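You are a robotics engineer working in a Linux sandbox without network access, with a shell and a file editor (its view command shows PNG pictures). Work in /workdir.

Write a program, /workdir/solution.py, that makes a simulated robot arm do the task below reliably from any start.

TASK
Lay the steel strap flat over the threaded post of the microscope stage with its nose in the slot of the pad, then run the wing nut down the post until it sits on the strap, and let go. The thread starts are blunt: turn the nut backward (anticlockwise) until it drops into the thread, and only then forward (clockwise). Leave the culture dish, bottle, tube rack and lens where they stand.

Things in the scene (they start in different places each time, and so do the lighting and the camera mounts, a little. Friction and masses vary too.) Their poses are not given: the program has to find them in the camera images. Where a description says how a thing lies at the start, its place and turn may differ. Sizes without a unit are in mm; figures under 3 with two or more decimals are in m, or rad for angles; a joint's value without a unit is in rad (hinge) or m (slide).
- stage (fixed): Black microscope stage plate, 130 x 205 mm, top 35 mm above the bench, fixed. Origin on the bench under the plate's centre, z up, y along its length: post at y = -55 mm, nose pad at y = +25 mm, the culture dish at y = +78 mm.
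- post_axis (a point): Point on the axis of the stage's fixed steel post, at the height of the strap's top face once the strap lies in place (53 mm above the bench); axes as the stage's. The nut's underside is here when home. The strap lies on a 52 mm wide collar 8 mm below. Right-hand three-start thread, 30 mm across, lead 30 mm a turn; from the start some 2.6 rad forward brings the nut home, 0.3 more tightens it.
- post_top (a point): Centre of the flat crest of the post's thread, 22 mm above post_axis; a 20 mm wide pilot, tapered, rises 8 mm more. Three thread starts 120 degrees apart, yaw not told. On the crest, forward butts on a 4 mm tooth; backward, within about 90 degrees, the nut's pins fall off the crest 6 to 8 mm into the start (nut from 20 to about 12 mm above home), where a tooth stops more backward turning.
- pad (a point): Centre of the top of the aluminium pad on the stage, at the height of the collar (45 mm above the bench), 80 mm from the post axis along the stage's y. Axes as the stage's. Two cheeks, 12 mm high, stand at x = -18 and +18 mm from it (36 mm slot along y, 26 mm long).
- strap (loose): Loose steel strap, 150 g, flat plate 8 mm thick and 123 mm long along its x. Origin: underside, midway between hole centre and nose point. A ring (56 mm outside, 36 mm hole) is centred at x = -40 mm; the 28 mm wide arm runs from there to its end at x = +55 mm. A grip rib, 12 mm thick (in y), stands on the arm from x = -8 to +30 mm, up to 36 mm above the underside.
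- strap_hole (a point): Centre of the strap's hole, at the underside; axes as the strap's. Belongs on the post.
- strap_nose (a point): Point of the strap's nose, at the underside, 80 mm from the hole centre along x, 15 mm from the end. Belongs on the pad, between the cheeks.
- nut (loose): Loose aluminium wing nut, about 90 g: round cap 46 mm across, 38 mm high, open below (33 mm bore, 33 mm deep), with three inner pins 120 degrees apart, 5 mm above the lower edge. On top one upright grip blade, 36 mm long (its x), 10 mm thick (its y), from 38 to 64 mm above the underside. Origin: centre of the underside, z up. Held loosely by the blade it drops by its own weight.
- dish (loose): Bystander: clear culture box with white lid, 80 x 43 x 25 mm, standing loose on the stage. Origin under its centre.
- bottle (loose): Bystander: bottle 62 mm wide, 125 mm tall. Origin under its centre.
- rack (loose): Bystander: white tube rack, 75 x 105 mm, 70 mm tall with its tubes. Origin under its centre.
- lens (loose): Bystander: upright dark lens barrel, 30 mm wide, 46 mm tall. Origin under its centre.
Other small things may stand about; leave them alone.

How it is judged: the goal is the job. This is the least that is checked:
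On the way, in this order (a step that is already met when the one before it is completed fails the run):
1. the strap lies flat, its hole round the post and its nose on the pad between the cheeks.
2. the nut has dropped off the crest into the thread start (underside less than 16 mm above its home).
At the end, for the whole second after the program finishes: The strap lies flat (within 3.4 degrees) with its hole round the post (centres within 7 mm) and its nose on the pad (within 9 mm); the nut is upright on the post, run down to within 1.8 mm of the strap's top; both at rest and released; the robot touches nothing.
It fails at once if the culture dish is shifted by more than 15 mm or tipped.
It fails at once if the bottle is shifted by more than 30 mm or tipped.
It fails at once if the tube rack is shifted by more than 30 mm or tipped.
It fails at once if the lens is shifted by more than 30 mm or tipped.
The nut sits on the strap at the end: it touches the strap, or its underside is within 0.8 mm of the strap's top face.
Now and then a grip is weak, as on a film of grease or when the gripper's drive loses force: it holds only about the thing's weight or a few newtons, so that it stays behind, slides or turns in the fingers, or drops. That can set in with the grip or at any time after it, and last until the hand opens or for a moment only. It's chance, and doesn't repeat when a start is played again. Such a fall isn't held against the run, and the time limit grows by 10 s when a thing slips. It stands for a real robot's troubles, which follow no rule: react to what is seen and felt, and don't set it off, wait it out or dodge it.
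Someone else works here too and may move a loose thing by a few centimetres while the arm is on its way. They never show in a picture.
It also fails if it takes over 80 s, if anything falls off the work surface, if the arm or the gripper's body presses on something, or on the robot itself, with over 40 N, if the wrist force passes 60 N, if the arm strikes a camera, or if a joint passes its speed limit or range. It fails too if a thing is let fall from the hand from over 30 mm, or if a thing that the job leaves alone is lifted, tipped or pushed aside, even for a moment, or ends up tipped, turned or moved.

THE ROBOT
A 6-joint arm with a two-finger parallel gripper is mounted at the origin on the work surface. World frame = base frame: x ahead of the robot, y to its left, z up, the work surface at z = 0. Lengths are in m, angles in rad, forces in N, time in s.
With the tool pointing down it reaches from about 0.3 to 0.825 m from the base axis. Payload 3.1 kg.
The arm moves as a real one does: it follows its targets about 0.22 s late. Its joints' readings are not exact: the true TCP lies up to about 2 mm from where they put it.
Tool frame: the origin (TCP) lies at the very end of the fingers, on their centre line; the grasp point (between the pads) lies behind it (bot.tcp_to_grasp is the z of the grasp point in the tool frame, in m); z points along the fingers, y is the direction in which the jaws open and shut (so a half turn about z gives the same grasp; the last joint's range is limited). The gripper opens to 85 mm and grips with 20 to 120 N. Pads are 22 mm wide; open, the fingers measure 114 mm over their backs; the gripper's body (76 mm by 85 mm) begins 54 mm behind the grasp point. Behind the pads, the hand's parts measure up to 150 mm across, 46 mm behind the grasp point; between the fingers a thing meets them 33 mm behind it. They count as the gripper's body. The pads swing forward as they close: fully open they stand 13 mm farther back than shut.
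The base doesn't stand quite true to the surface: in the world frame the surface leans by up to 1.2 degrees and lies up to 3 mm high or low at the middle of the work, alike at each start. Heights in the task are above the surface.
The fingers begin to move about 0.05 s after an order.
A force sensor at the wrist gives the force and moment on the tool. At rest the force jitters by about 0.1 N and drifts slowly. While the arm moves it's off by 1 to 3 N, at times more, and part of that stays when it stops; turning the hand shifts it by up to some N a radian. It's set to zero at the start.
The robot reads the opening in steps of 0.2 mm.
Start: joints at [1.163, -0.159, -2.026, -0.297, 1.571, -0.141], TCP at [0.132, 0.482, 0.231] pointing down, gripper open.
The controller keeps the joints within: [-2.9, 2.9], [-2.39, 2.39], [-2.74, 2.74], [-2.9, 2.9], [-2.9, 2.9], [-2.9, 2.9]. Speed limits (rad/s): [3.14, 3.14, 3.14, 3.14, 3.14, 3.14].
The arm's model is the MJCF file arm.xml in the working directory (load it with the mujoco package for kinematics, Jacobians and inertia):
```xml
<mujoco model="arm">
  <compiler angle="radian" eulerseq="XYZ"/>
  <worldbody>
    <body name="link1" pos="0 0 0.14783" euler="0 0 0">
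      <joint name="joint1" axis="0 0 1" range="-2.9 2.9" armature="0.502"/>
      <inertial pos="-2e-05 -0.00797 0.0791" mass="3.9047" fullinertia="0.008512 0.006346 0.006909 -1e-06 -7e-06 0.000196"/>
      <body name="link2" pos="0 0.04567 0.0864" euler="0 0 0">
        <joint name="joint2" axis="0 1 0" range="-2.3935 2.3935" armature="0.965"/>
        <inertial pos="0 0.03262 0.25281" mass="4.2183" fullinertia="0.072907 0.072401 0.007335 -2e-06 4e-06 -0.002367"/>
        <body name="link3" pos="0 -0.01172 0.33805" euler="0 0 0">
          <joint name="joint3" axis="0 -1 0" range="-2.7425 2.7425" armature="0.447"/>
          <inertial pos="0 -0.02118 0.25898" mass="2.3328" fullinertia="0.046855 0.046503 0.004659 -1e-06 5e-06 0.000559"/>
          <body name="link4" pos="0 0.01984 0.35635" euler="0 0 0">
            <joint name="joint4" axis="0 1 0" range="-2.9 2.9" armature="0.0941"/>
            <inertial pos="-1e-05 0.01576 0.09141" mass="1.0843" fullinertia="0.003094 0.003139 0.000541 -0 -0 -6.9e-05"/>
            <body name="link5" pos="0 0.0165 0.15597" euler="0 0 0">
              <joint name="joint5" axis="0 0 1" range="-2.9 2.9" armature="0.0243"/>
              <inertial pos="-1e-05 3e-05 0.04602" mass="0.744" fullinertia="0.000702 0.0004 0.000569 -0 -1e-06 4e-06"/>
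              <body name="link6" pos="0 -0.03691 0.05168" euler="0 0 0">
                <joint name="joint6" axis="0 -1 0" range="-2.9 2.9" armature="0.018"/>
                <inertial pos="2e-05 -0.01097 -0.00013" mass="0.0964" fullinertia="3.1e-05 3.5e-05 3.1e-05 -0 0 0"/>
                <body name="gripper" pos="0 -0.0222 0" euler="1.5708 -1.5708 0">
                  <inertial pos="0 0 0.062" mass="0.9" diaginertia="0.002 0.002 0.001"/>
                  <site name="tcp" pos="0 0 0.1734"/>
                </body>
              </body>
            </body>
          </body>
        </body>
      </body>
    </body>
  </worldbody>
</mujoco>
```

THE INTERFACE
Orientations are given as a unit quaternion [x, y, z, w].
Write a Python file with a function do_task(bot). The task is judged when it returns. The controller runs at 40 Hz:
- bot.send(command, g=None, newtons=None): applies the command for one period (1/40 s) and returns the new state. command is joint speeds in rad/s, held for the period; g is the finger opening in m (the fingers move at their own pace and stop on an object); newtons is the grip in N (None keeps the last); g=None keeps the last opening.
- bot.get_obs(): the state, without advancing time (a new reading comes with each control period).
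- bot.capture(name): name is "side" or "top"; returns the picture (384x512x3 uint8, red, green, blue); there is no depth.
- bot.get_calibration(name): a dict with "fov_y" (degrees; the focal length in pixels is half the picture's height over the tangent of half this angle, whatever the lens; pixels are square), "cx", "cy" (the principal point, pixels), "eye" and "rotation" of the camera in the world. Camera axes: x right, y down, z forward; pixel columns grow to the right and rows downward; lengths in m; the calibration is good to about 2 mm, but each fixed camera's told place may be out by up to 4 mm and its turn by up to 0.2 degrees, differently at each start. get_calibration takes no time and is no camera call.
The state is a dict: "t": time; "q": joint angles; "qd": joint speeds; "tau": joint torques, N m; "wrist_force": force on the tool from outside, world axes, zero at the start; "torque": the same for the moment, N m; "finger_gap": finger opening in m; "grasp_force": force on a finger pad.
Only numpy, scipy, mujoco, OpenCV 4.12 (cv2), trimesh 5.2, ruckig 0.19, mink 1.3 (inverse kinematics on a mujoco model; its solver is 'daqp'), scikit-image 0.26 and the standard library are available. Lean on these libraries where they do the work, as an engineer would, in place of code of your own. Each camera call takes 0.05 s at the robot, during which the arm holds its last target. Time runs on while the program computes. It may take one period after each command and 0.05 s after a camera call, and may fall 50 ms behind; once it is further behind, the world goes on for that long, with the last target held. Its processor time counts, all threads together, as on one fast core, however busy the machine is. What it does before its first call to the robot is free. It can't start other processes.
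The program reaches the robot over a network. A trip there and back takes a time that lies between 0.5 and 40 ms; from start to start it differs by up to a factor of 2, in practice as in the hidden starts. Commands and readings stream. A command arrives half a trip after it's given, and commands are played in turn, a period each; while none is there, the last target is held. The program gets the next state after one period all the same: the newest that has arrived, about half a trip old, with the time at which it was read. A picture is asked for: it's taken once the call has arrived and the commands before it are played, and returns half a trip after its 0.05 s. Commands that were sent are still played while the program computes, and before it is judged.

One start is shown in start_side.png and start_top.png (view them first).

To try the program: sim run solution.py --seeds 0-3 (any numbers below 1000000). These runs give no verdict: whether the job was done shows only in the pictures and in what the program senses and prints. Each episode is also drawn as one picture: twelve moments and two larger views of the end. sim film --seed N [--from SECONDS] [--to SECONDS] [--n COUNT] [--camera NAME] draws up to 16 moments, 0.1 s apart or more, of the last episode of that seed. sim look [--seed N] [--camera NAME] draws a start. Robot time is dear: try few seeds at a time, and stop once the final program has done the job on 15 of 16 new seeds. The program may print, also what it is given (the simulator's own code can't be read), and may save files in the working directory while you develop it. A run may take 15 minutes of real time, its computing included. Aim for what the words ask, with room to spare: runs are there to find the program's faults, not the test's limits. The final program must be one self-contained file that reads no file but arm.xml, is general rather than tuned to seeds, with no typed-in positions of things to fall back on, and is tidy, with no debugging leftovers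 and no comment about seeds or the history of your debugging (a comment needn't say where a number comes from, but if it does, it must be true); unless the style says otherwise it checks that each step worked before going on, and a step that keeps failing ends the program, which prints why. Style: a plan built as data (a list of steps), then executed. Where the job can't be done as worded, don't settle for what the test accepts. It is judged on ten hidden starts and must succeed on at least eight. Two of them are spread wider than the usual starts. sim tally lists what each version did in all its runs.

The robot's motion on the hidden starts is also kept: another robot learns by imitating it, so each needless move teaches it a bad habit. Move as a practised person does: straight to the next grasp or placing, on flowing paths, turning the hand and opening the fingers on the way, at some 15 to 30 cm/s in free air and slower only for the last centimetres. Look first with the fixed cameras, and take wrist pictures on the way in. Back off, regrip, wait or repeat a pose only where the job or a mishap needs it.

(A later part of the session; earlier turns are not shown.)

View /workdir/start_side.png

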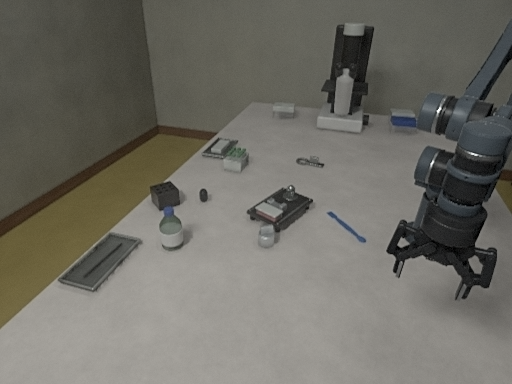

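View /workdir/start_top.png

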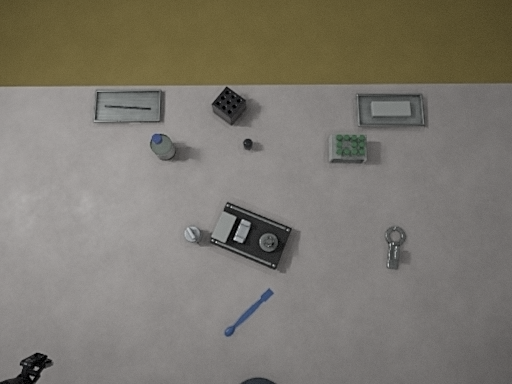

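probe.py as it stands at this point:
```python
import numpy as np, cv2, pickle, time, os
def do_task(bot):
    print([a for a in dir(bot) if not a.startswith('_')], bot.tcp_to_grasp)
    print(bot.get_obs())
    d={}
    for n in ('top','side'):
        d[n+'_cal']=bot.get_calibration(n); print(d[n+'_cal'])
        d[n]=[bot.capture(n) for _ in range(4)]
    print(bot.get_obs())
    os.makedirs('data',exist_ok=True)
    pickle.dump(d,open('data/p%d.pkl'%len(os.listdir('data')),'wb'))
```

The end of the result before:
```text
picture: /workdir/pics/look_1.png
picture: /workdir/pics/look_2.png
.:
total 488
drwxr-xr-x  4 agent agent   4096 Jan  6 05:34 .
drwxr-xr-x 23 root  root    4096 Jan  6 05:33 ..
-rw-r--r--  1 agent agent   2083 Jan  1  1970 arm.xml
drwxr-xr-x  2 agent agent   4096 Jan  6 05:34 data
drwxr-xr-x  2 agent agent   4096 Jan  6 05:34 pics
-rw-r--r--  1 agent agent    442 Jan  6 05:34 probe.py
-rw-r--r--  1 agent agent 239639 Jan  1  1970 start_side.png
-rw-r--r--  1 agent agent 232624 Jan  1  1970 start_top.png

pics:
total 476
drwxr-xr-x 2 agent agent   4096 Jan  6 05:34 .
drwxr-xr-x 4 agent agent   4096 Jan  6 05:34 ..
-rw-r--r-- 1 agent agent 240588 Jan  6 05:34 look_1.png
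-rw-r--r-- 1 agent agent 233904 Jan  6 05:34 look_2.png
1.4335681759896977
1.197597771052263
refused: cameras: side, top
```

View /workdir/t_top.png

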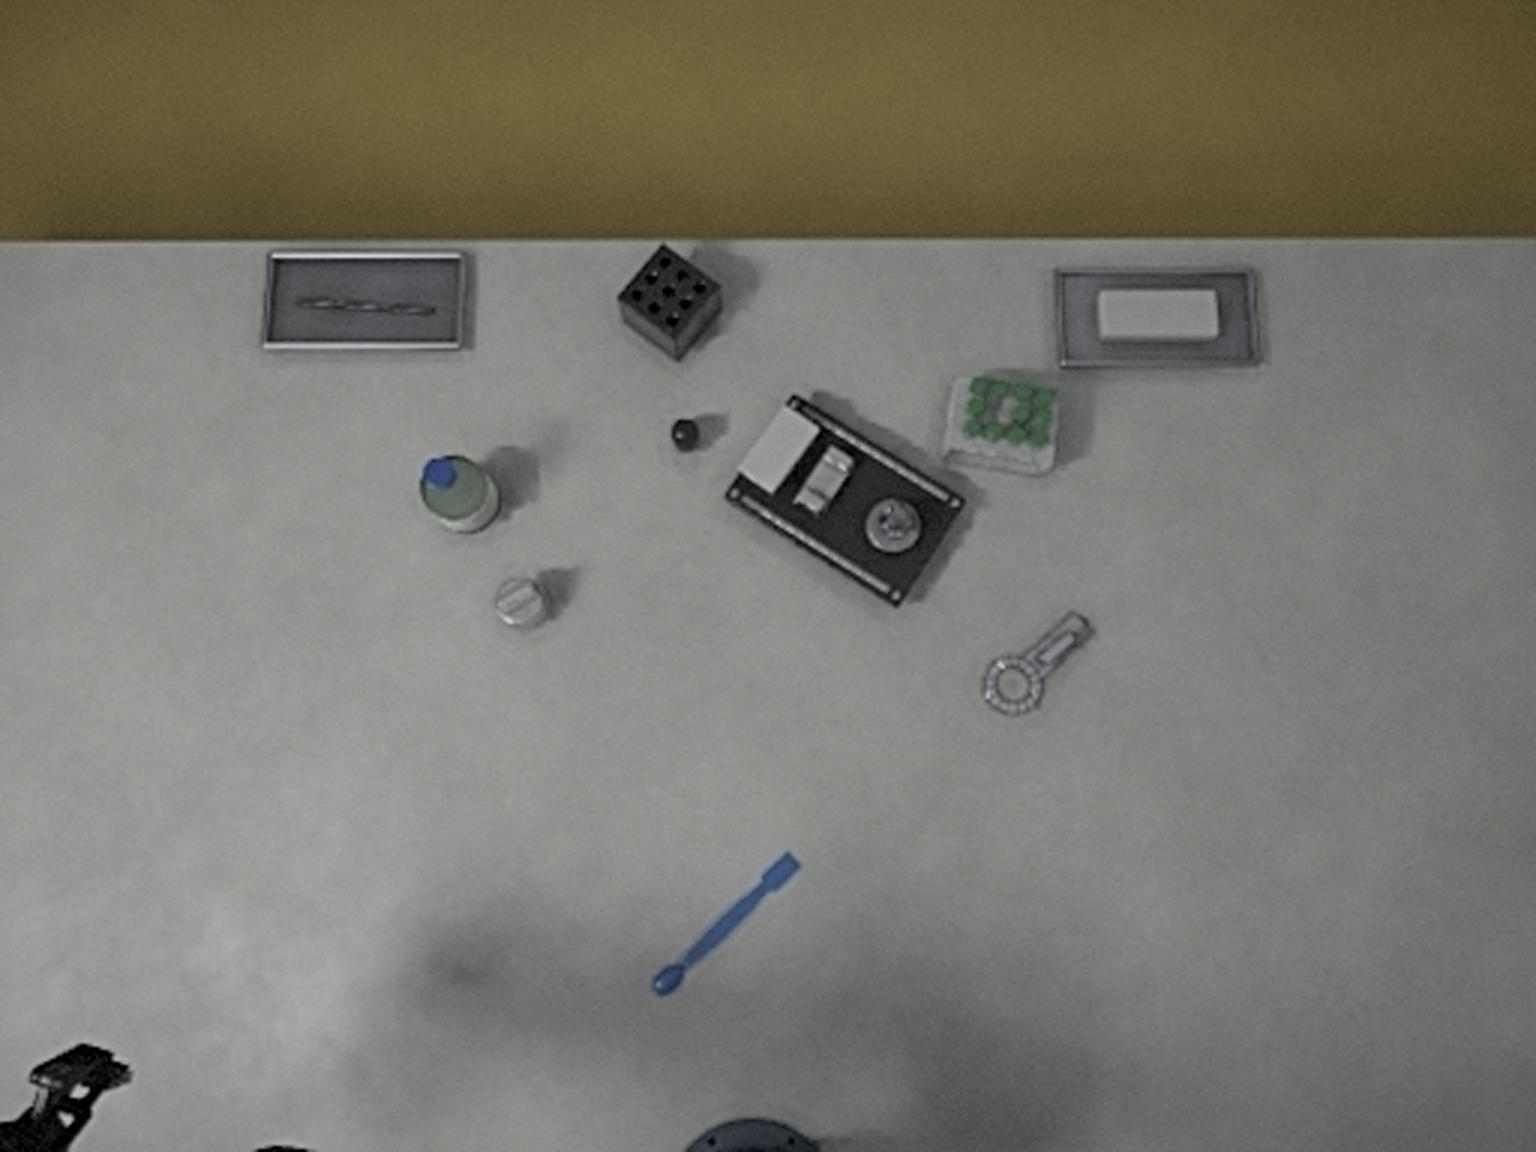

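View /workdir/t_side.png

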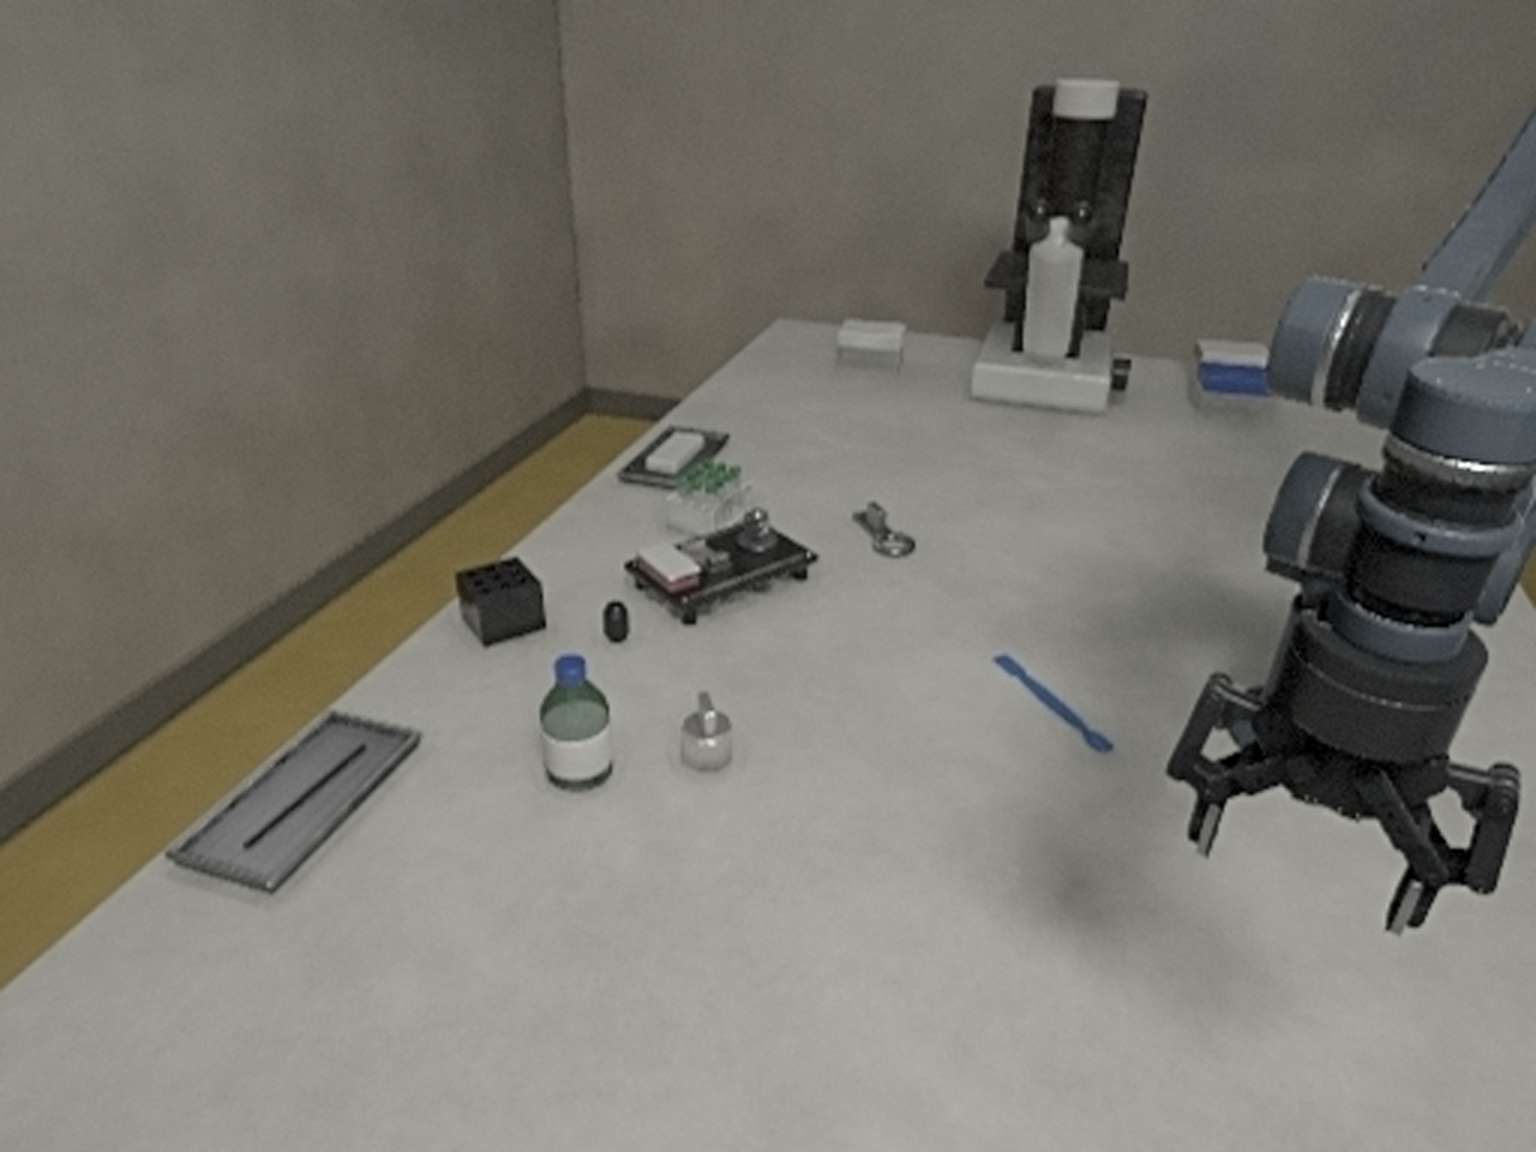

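```bash
cd /workdir; cat > probe.py <<'E'
import numpy as np, pickle, os
def do_task(bot):
    d={'obs':bot.get_obs()}
    for n in ('top','side'):
        d[n+'_cal']=bot.get_calibration(n)
        d[n]=[bot.capture(n) for _ in range(2)]
    print(d['top_cal']['eye'],d['top_cal']['fov_y'],d['side_cal']['eye'],bot.get_obs()['t'])
    pickle.dump(d,open('data/p%d.pkl'%len(os.listdir('data')),'wb'))
E
for s in $(seq 1 15); do sim run probe.py --seeds $s | grep '\['; done; ls data
python -c "
import pickle,cv2,numpy as np
ims=[pickle.load(open('data/p%d.pkl'%i,'rb'))['top'][0][60:340,60:460,::-1] for i in range(16)]
cv2.imwrite('t.png',np.vstack([np.hstack(ims[i*4:i*4+4]) for i in range(4)]))
ims=[pickle.load(open('data/p%d.pkl'%i,'rb'))['side'][0][80:360,60:460,::-1] for i in range(16)]
cv2.imwrite('t2.png',np.vstack([np.hstack(ims[i*4:i*4+4]) for i in range(4)]))
"
```

View /workdir/t.png

View /workdir/t2.png

```text
    [ 0.36142643 -0.00663314  1.21687357] 50.83154273804575 [0.28319832 0.94708942 0.65541893] 0.3
    [0.37112617 0.01127306 1.21990613] 50.83154273804575 [0.27908423 0.94974955 0.6768592 ] 0.3083
    [ 0.3843984  -0.00565201  1.22110488] 50.83154273804575 [0.26316753 0.95451585 0.64116119] 0.325
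    [ 0.36210524 -0.01945341  1.22110809] 50.83154273804575 [0.29903538 0.92060867 0.66973558] 0.3417
    [0.37027412 0.0058785  1.20817584] 50.83154273804575 [0.26735776 0.94396647 0.65987127] 0.3417
    [ 0.39833166 -0.0206201   1.20888874] 50.83154273804575 [0.28464069 0.93124237 0.65288714] 0.3417
    [ 0.35859786 -0.01497318  1.20037816] 50.83154273804575 [0.26577547 0.92716987 0.66055505] 0.2917
    [0.39233929 0.00344849 1.21085137] 50.83154273804575 [0.29901667 0.93526982 0.67829875] 0.3
    [ 0.36951614 -0.00779895  1.22051507] 50.83154273804575 [0.29724296 0.94842516 0.66446987] 0.3083
    [ 0.39711838 -0.01452268  1.22645949] 50.83154273804575 [0.30109728 0.94963673 0.67878232] 0.3083
    [ 0.36851533 -0.01410022  1.2265411 ] 50.83154273804575 [0.28992546 0.93061273 0.68153345] 0.325
    [3.80975137e-01 3.99801639e-04 1.20975334e+00] 50.83154273804575 [0.2675139  0.95015524 0.6721904 ] 0.3417
    [ 0.39474203 -0.00955042  1.22160566] 50.83154273804575 [0.27033037 0.93900162 0.66993646] 0.3
    [ 0.39180781 -0.00816299  1.21307958] 50.83154273804575 [0.27522156 0.92930321 0.65900436] 0.3083
    [ 0.36673829 -0.00179134  1.22062491] 50.83154273804575 [0.27873296 0.94299814 0.67093806] 0.325
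p0.pkl
p1.pkl
p10.pkl
p11.pkl
p12.pkl
p13.pkl
p14.pkl
p15.pkl
p2.pkl
p3.pkl
p4.pkl
p5.pkl
p6.pkl
p7.pkl
p8.pkl
p9.pkl
```

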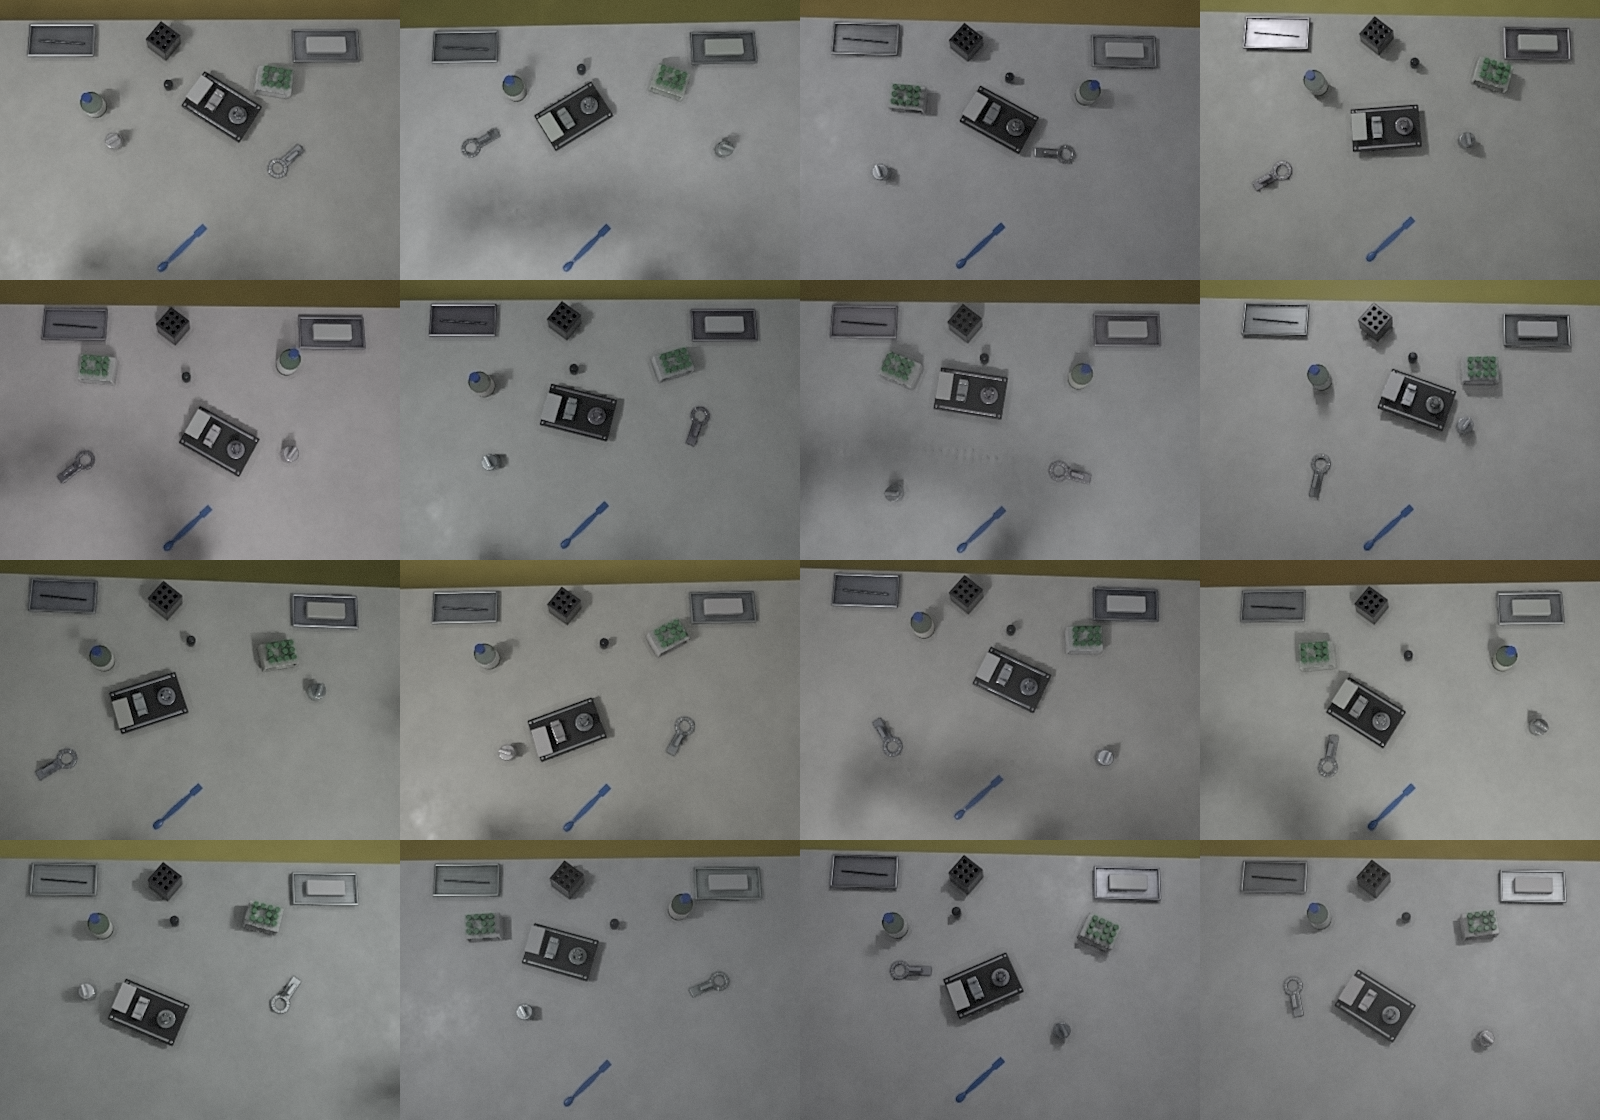

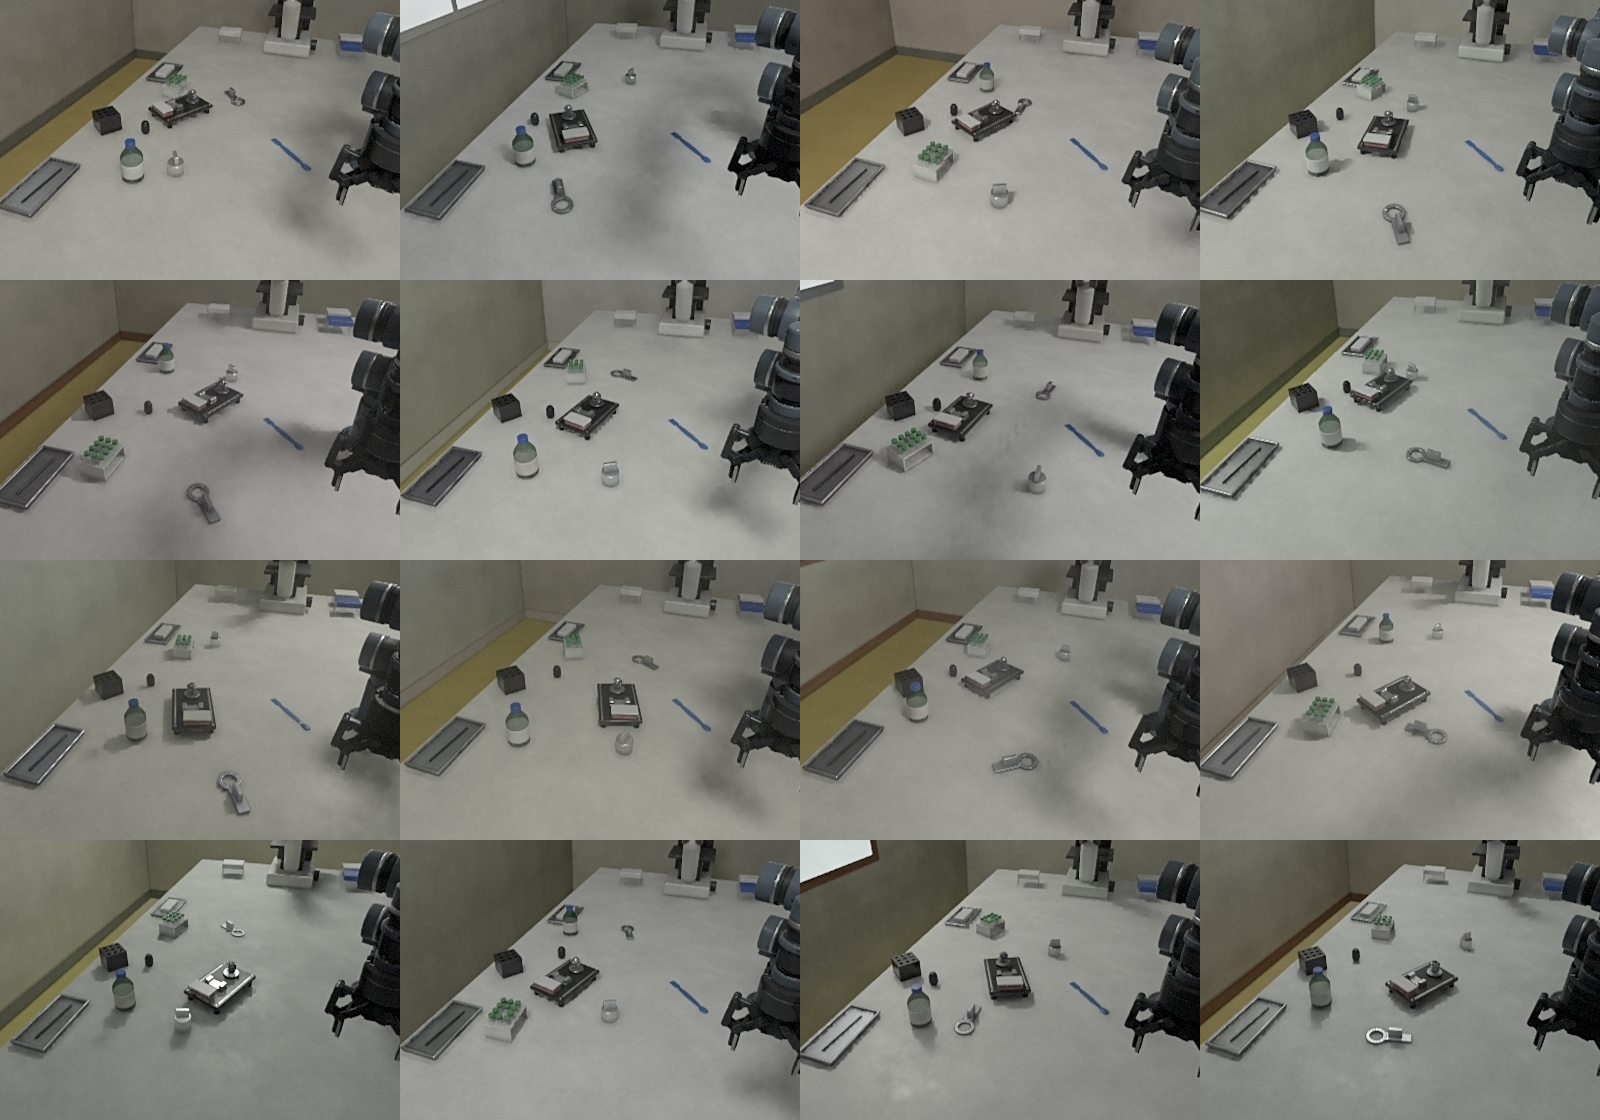

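```bash
cd /workdir; cat > crops.py <<'E'
import pickle,cv2,numpy as np
D=[pickle.load(open('data/p%d.pkl'%i,'rb')) for i in range(16)]
nut=[(115,140),(725,147),(880,172),(1467,140),(290,452),(491,462),(893,490),(1465,425),(316,690),(507,751),(1105,757),(1537,726),(87,991),(524,1012),(1060,1032),(1485,1040)]
strap=[(286,161),(480,142),(1056,154),(1273,176),(77,466),(698,425),(1070,472),(1320,475),(56,764),(681,735),(887,737),(1328,755),(286,995),(710,984),(910,970),(1295,996)]
stage=[(222,106),(573,116),(1000,119),(1386,129),(219,440),(579,412),(971,392),(1417,401),(149,703),(567,729),(1013,679),(1366,711),(149,1012),(562,951),(983,986),(1375,1006)]
nuts=[(175,165),(630,76),(999,196),(1413,102),(232,373),(610,473),(1036,481),(1412,370),(214,638),(624,742),(1063,652),(1437,631),(182,1020),(610,1011),(1055,948),(1466,941)]
def mont(L,r,z,name,cam='top',off=(60,60)):
    o=[]
    for i,(u,v) in enumerate(L):
        u=u%400+off[0];v=v%280+off[1]
        c=D[i][cam][0][v-r:v+r,u-r:u+r,::-1]
        o.append(cv2.resize(cv2.convertScaleAbs(c,alpha=1.4),None,fx=z,fy=z,interpolation=cv2.INTER_CUBIC))
    cv2.imwrite(name,np.vstack([np.hstack(o[i*4:i*4+4]) for i in range(4)]))
mont(nut,18,9,'c1.png');mont(strap,30,6,'c2.png');mont(stage,48,4,'c3.png');mont(nuts,18,9,'c4.png','side',(60,80))
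E
python crops.py
```

View /workdir/c1.png

View /workdir/c2.png

View /workdir/c3.png

View /workdir/c4.png

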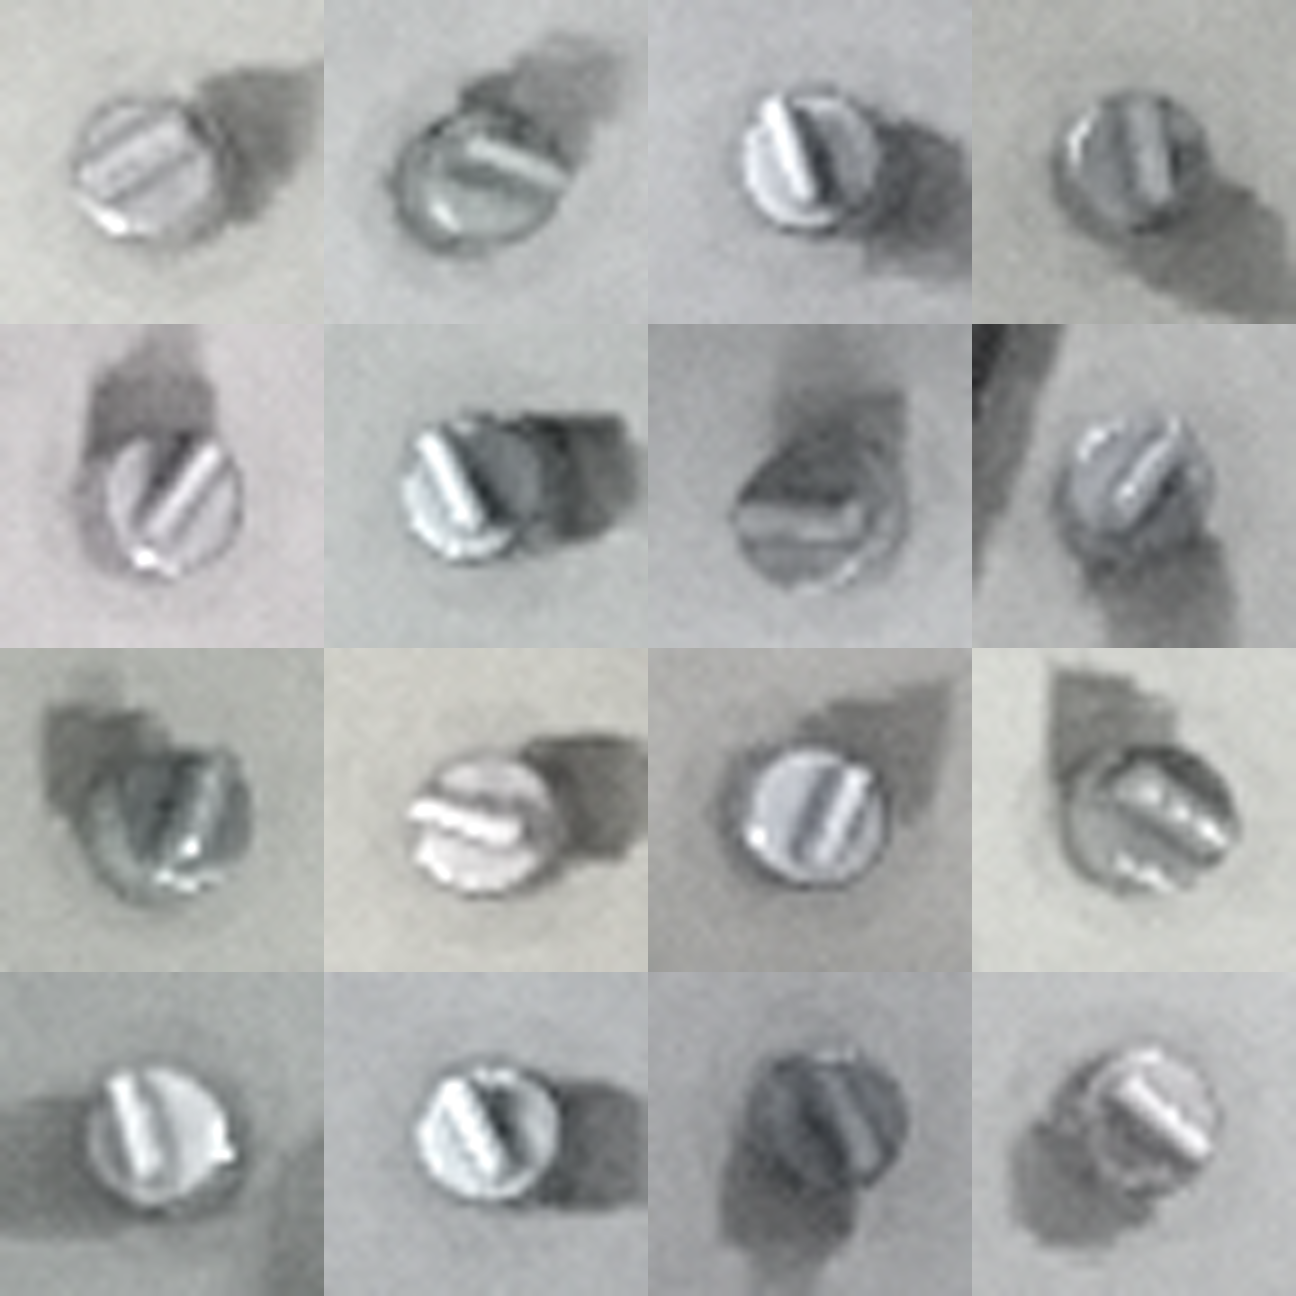

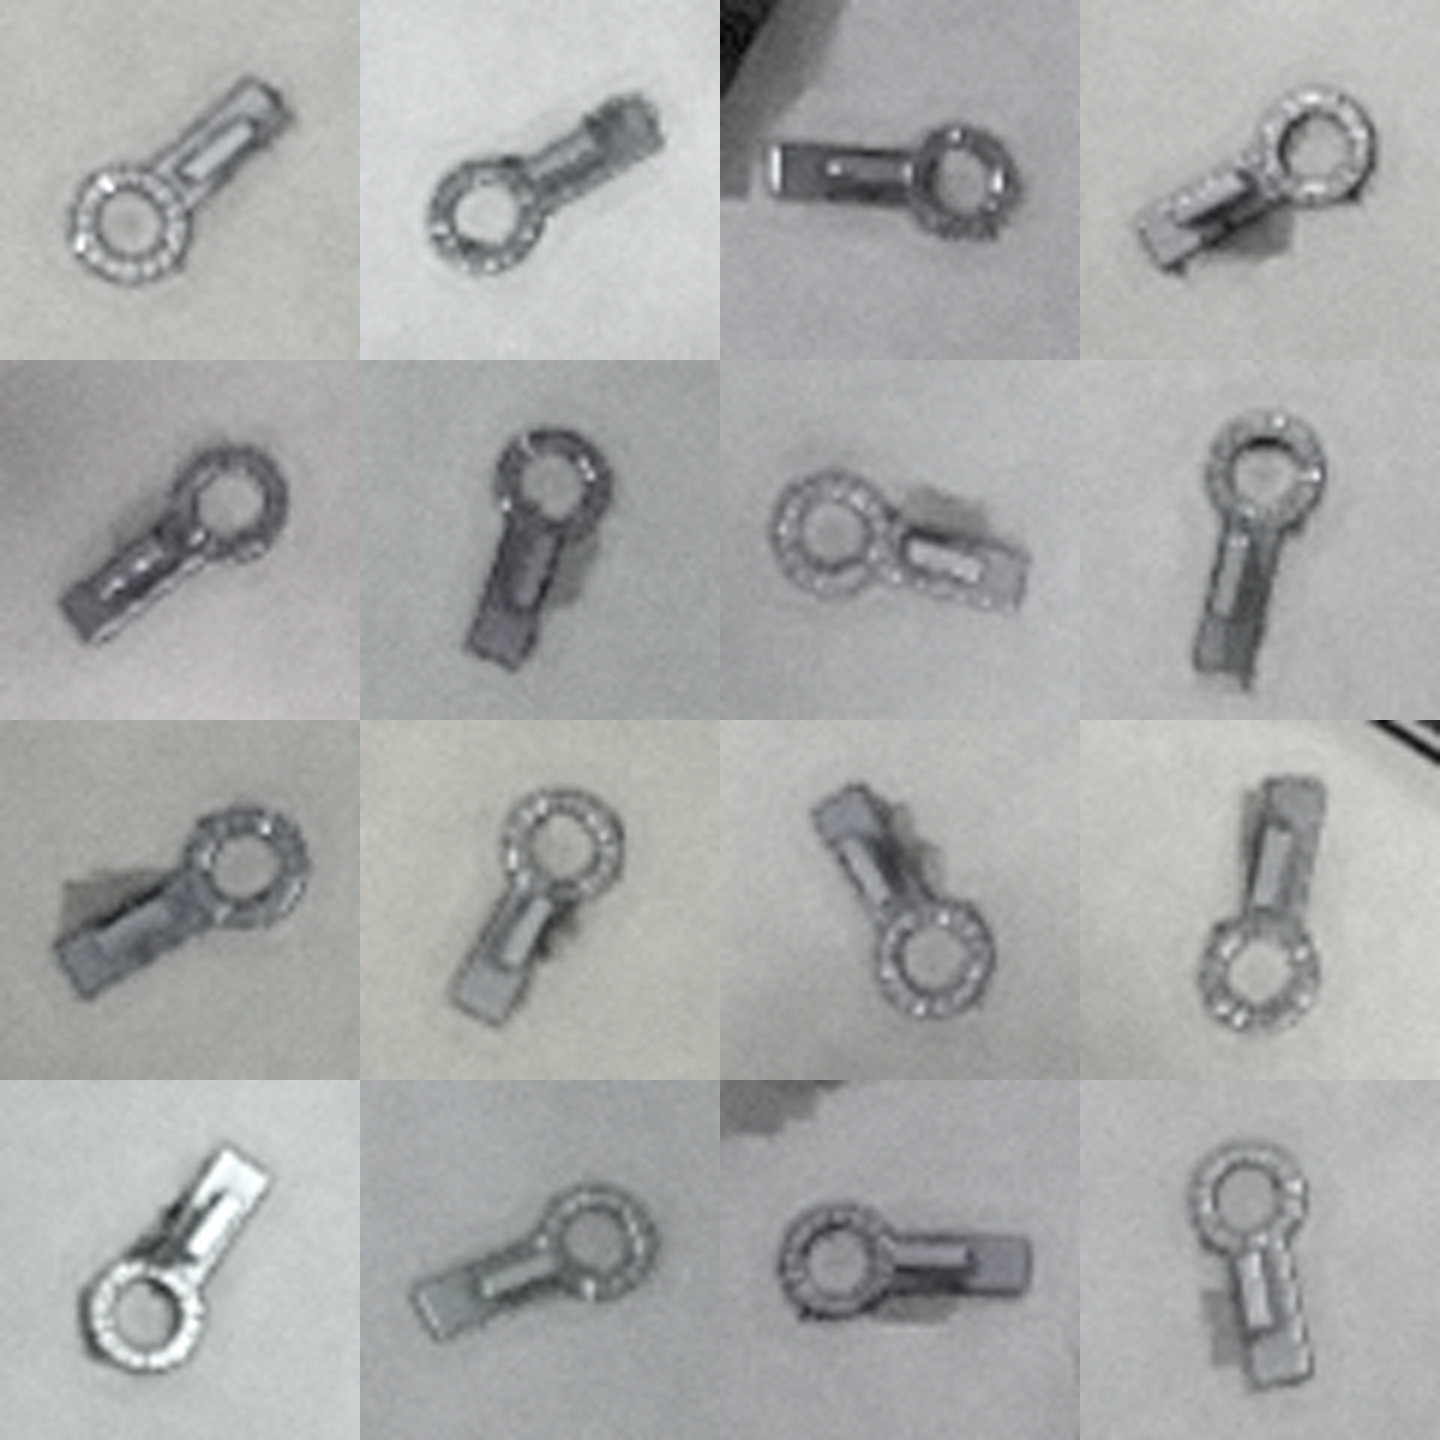

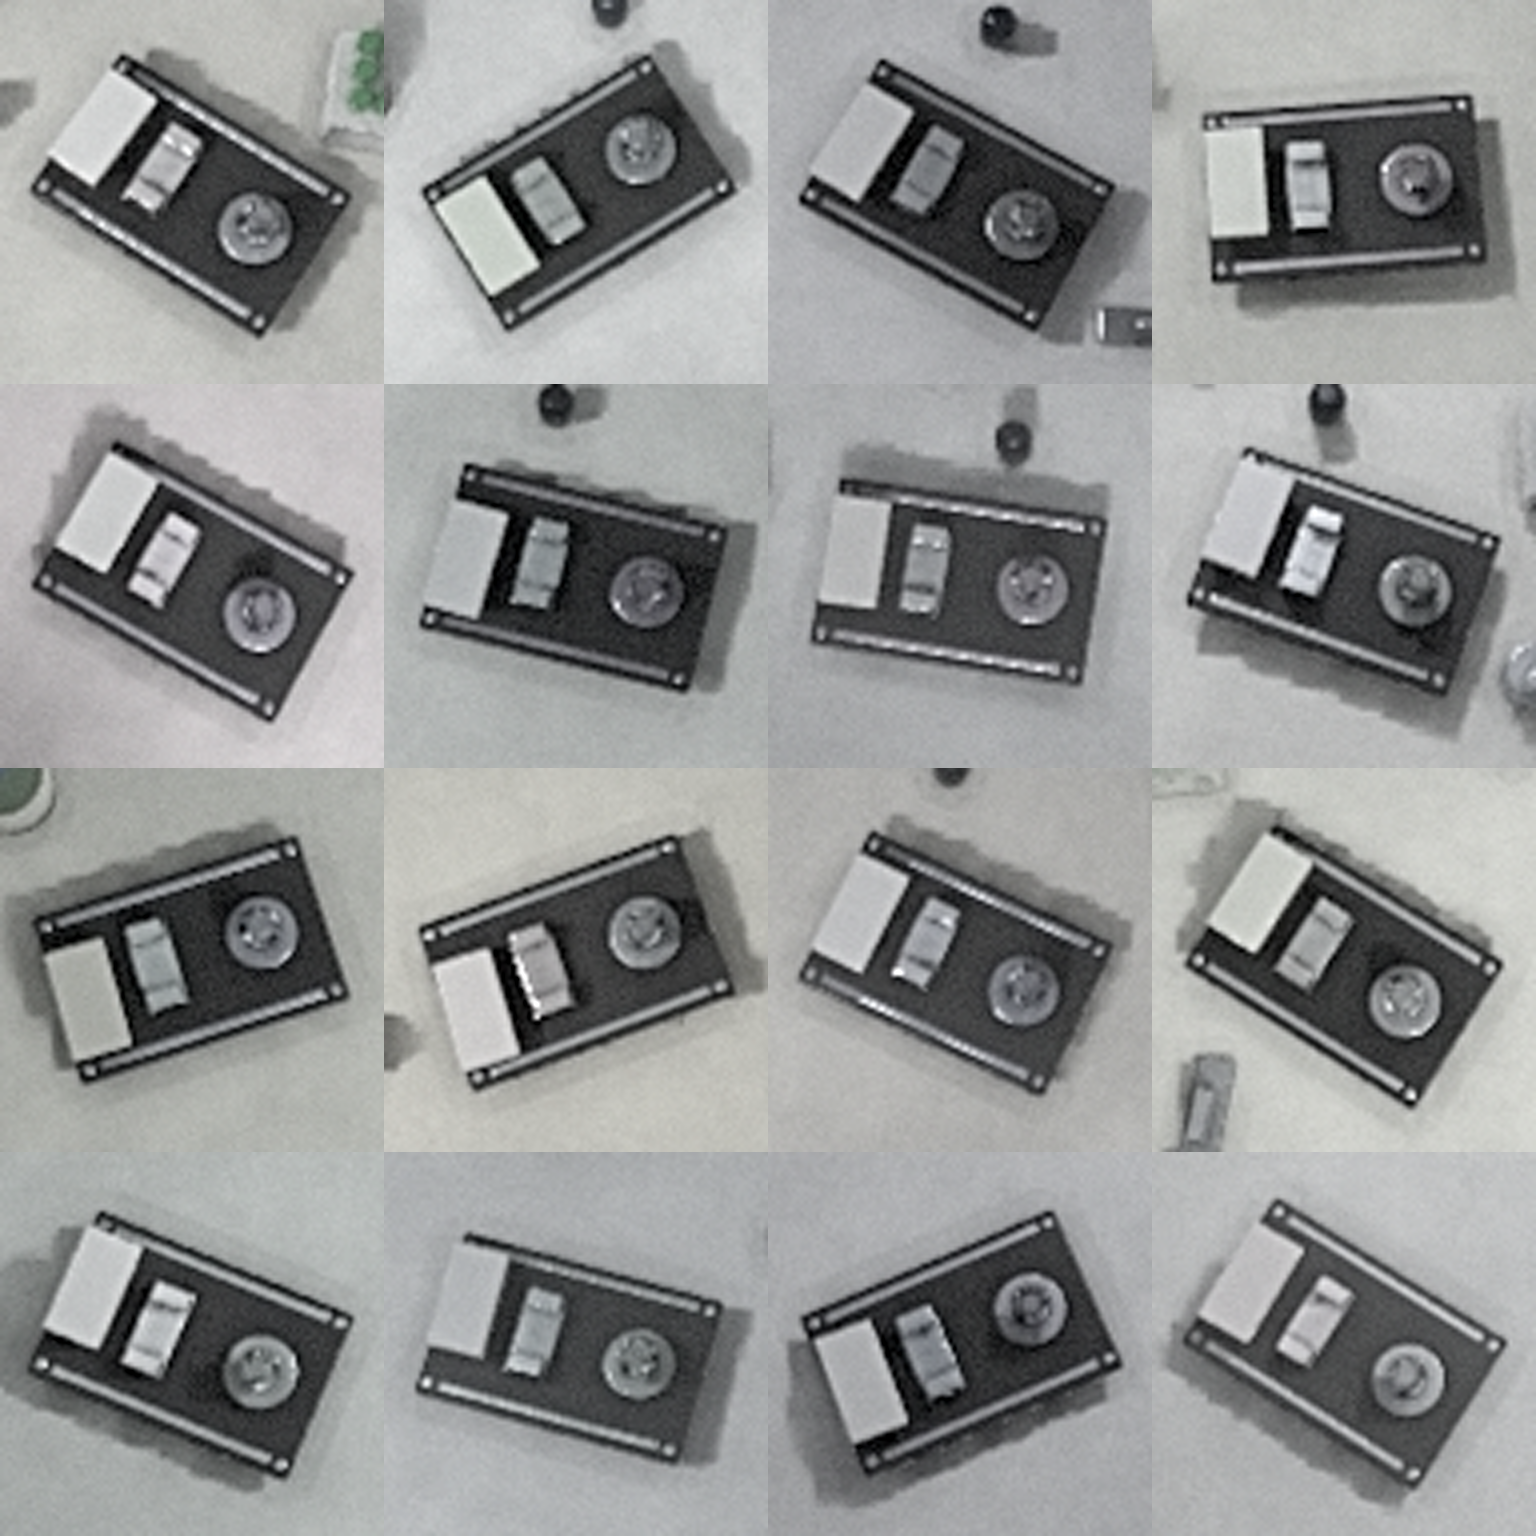

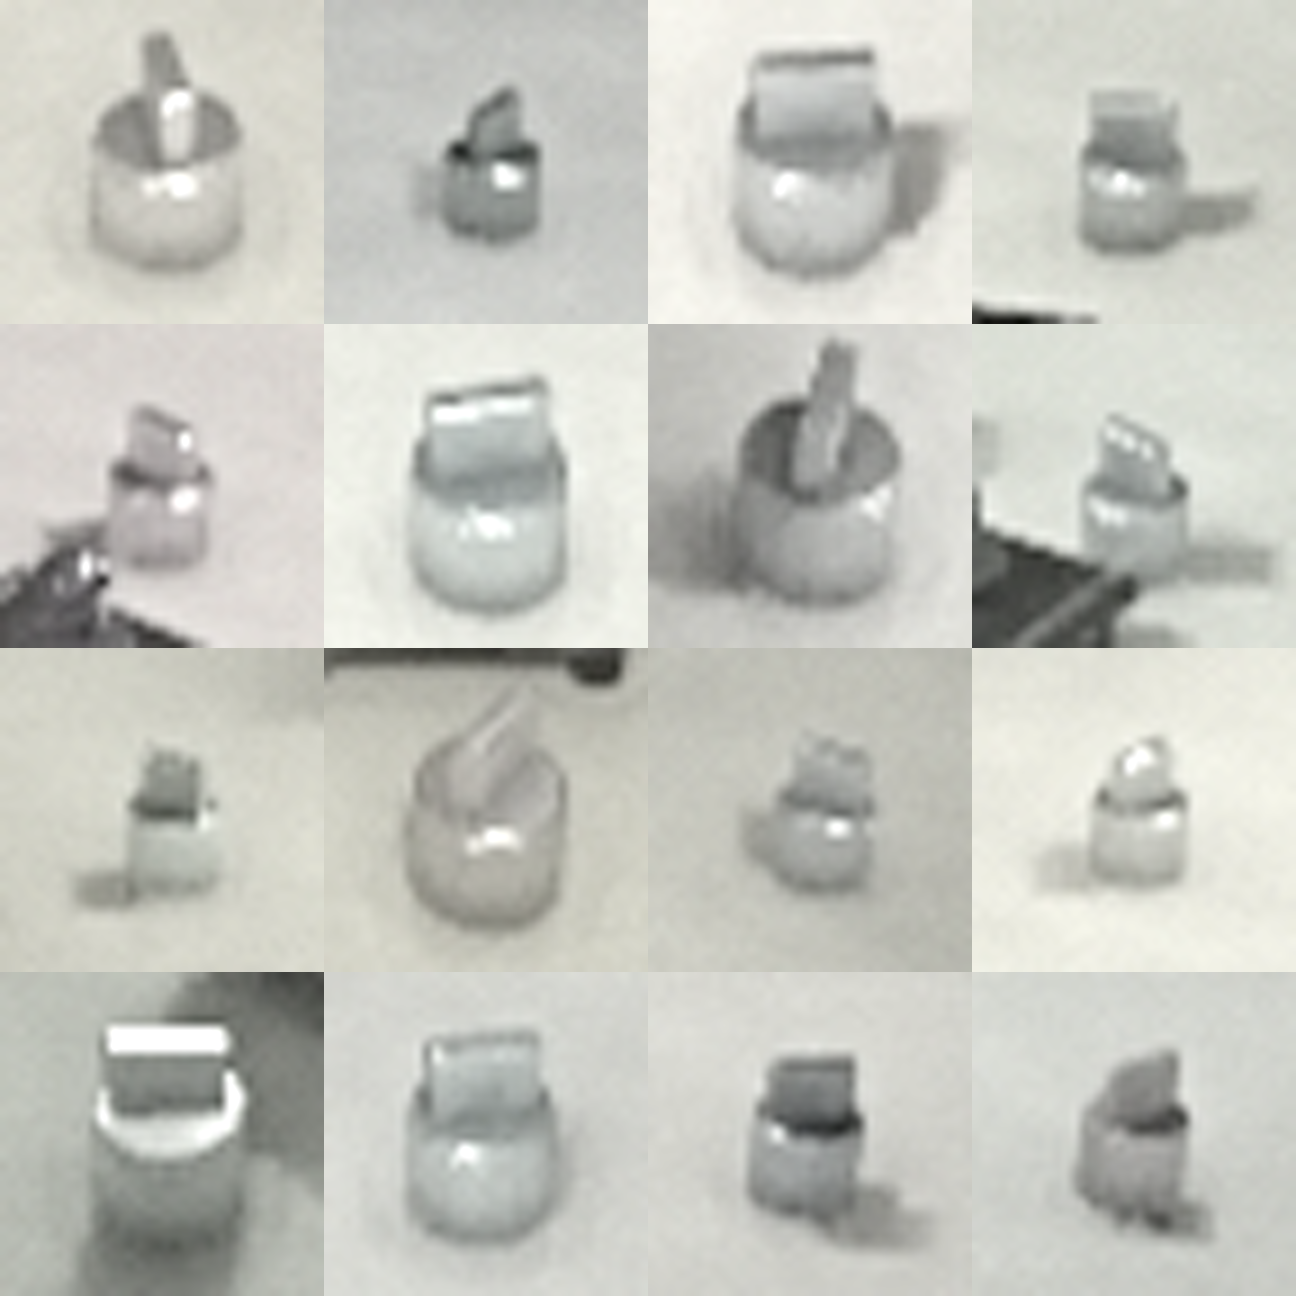

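```bash
cd /workdir; cat > cam.py <<'E'
import pickle,cv2,numpy as np
from scipy.spatial.transform import Rotation as R
D=[pickle.load(open('data/p%d.pkl'%i,'rb')) for i in range(16)]
def proj(c,P):
    f=192/np.tan(np.radians(c['fov_y'])/2); Q=(P-c['eye'])@R.from_quat(c['rotation']).as_matrix()
    return np.stack([c['cx']+f*Q[...,0]/Q[...,2],c['cy']+f*Q[...,1]/Q[...,2]],-1)
def ortho(d,n,x,y,z):
    X,Y=np.meshgrid(x,y,indexing='ij'); uv=proj(d[n+'_cal'],np.stack([X,Y,X*0+z],-1)).astype('f4')
    return cv2.remap(d[n][0],uv,None,cv2.INTER_CUBIC)
if __name__=='__main__':
    x=np.arange(1.0,0.1,-.001);y=np.arange(.6,-.6,-.001)
    for n in ('top','side'):
        O=[ortho(d,n,x,y,0.0) for d in D]
        cv2.imwrite('o_%s.png'%n,np.mean(O,0)[...,::-1]*1.4)
        for name,(r0,r1,c0,c1) in dict(spat=(620,850,450,700),edge=(0,200,400,800)).items():
            if name=='edge':continue
            out=[]
            for o in O:
                b=o[r0:r1,c0:c1].astype(float); m=np.clip((b[...,2]-b[...,0])/b.mean(-1)-.25,0,1)
                yy,xx=np.indices(m.shape); out.append([(m*yy).sum()/(m.sum()+1e-9),(m*xx).sum()/(m.sum()+1e-9),m.sum()])
            print(n,np.round(out,1))
    print([ (d['top_cal']['cx'],d['top_cal']['cy']) for d in D[:4]])
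E
python cam.py
```

View /workdir/o_top.png

```text
top [[ 119.5  127.8  828.3]
 [ 122.1  126.5  848. ]
 [ 117.8  129.5 1071.7]
 [ 124.7  130.   835.8]
 [ 129.1  125.3  851.8]
 [ 123.1  129.   952.1]
 [ 127.7  128.2  667.3]
 [ 125.6  130.6  979.1]
 [ 123.7  128.9  892.4]
 [ 115.9  129.9  817.6]
 [ 121.2  131.   461. ]
 [ 130.4  127.2  788.8]
 [   0.     0.     0. ]
 [ 122.5  127.1  697.2]
 [ 127.4  125.2 1136.1]
 [   0.     0.     0. ]]
side [[126.2 126.5 470.1]
 [121.9 131.9 603.6]
 [116.2 126.  464.5]
 [125.3 133.8 511.1]
 [106.8 143.5 111.4]
 [124.  130.  439.7]
 [120.9 134.7 529.4]
 [122.5 131.8 149.9]
 [106.6 157.4  24.5]
 [121.9 119.8 182.7]
 [133.2 116.4 119.6]
 [108.8 147.   63.9]
 [  nan   nan   nan]
 [124.2 134.3 546.1]
 [118.5 136.5 397.2]
 [  nan   nan   nan]]
[(256.1990789941608, 191.1452386034839), (256.1990789941608, 191.1452386034839), (256.1990789941608, 191.1452386034839), (256.1990789941608, 191.1452386034839)]
[ WARN:0@1.007] global loadsave.cpp:1063 imwrite_ Unsupported depth image for selected encoder is fallbacked to CV_8U.
/workdir/cam.py:19: RuntimeWarning: invalid value encountered in divide
  b=o[r0:r1,c0:c1].astype(float); m=np.clip((b[...,2]-b[...,0])/b.mean(-1)-.25,0,1)
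```

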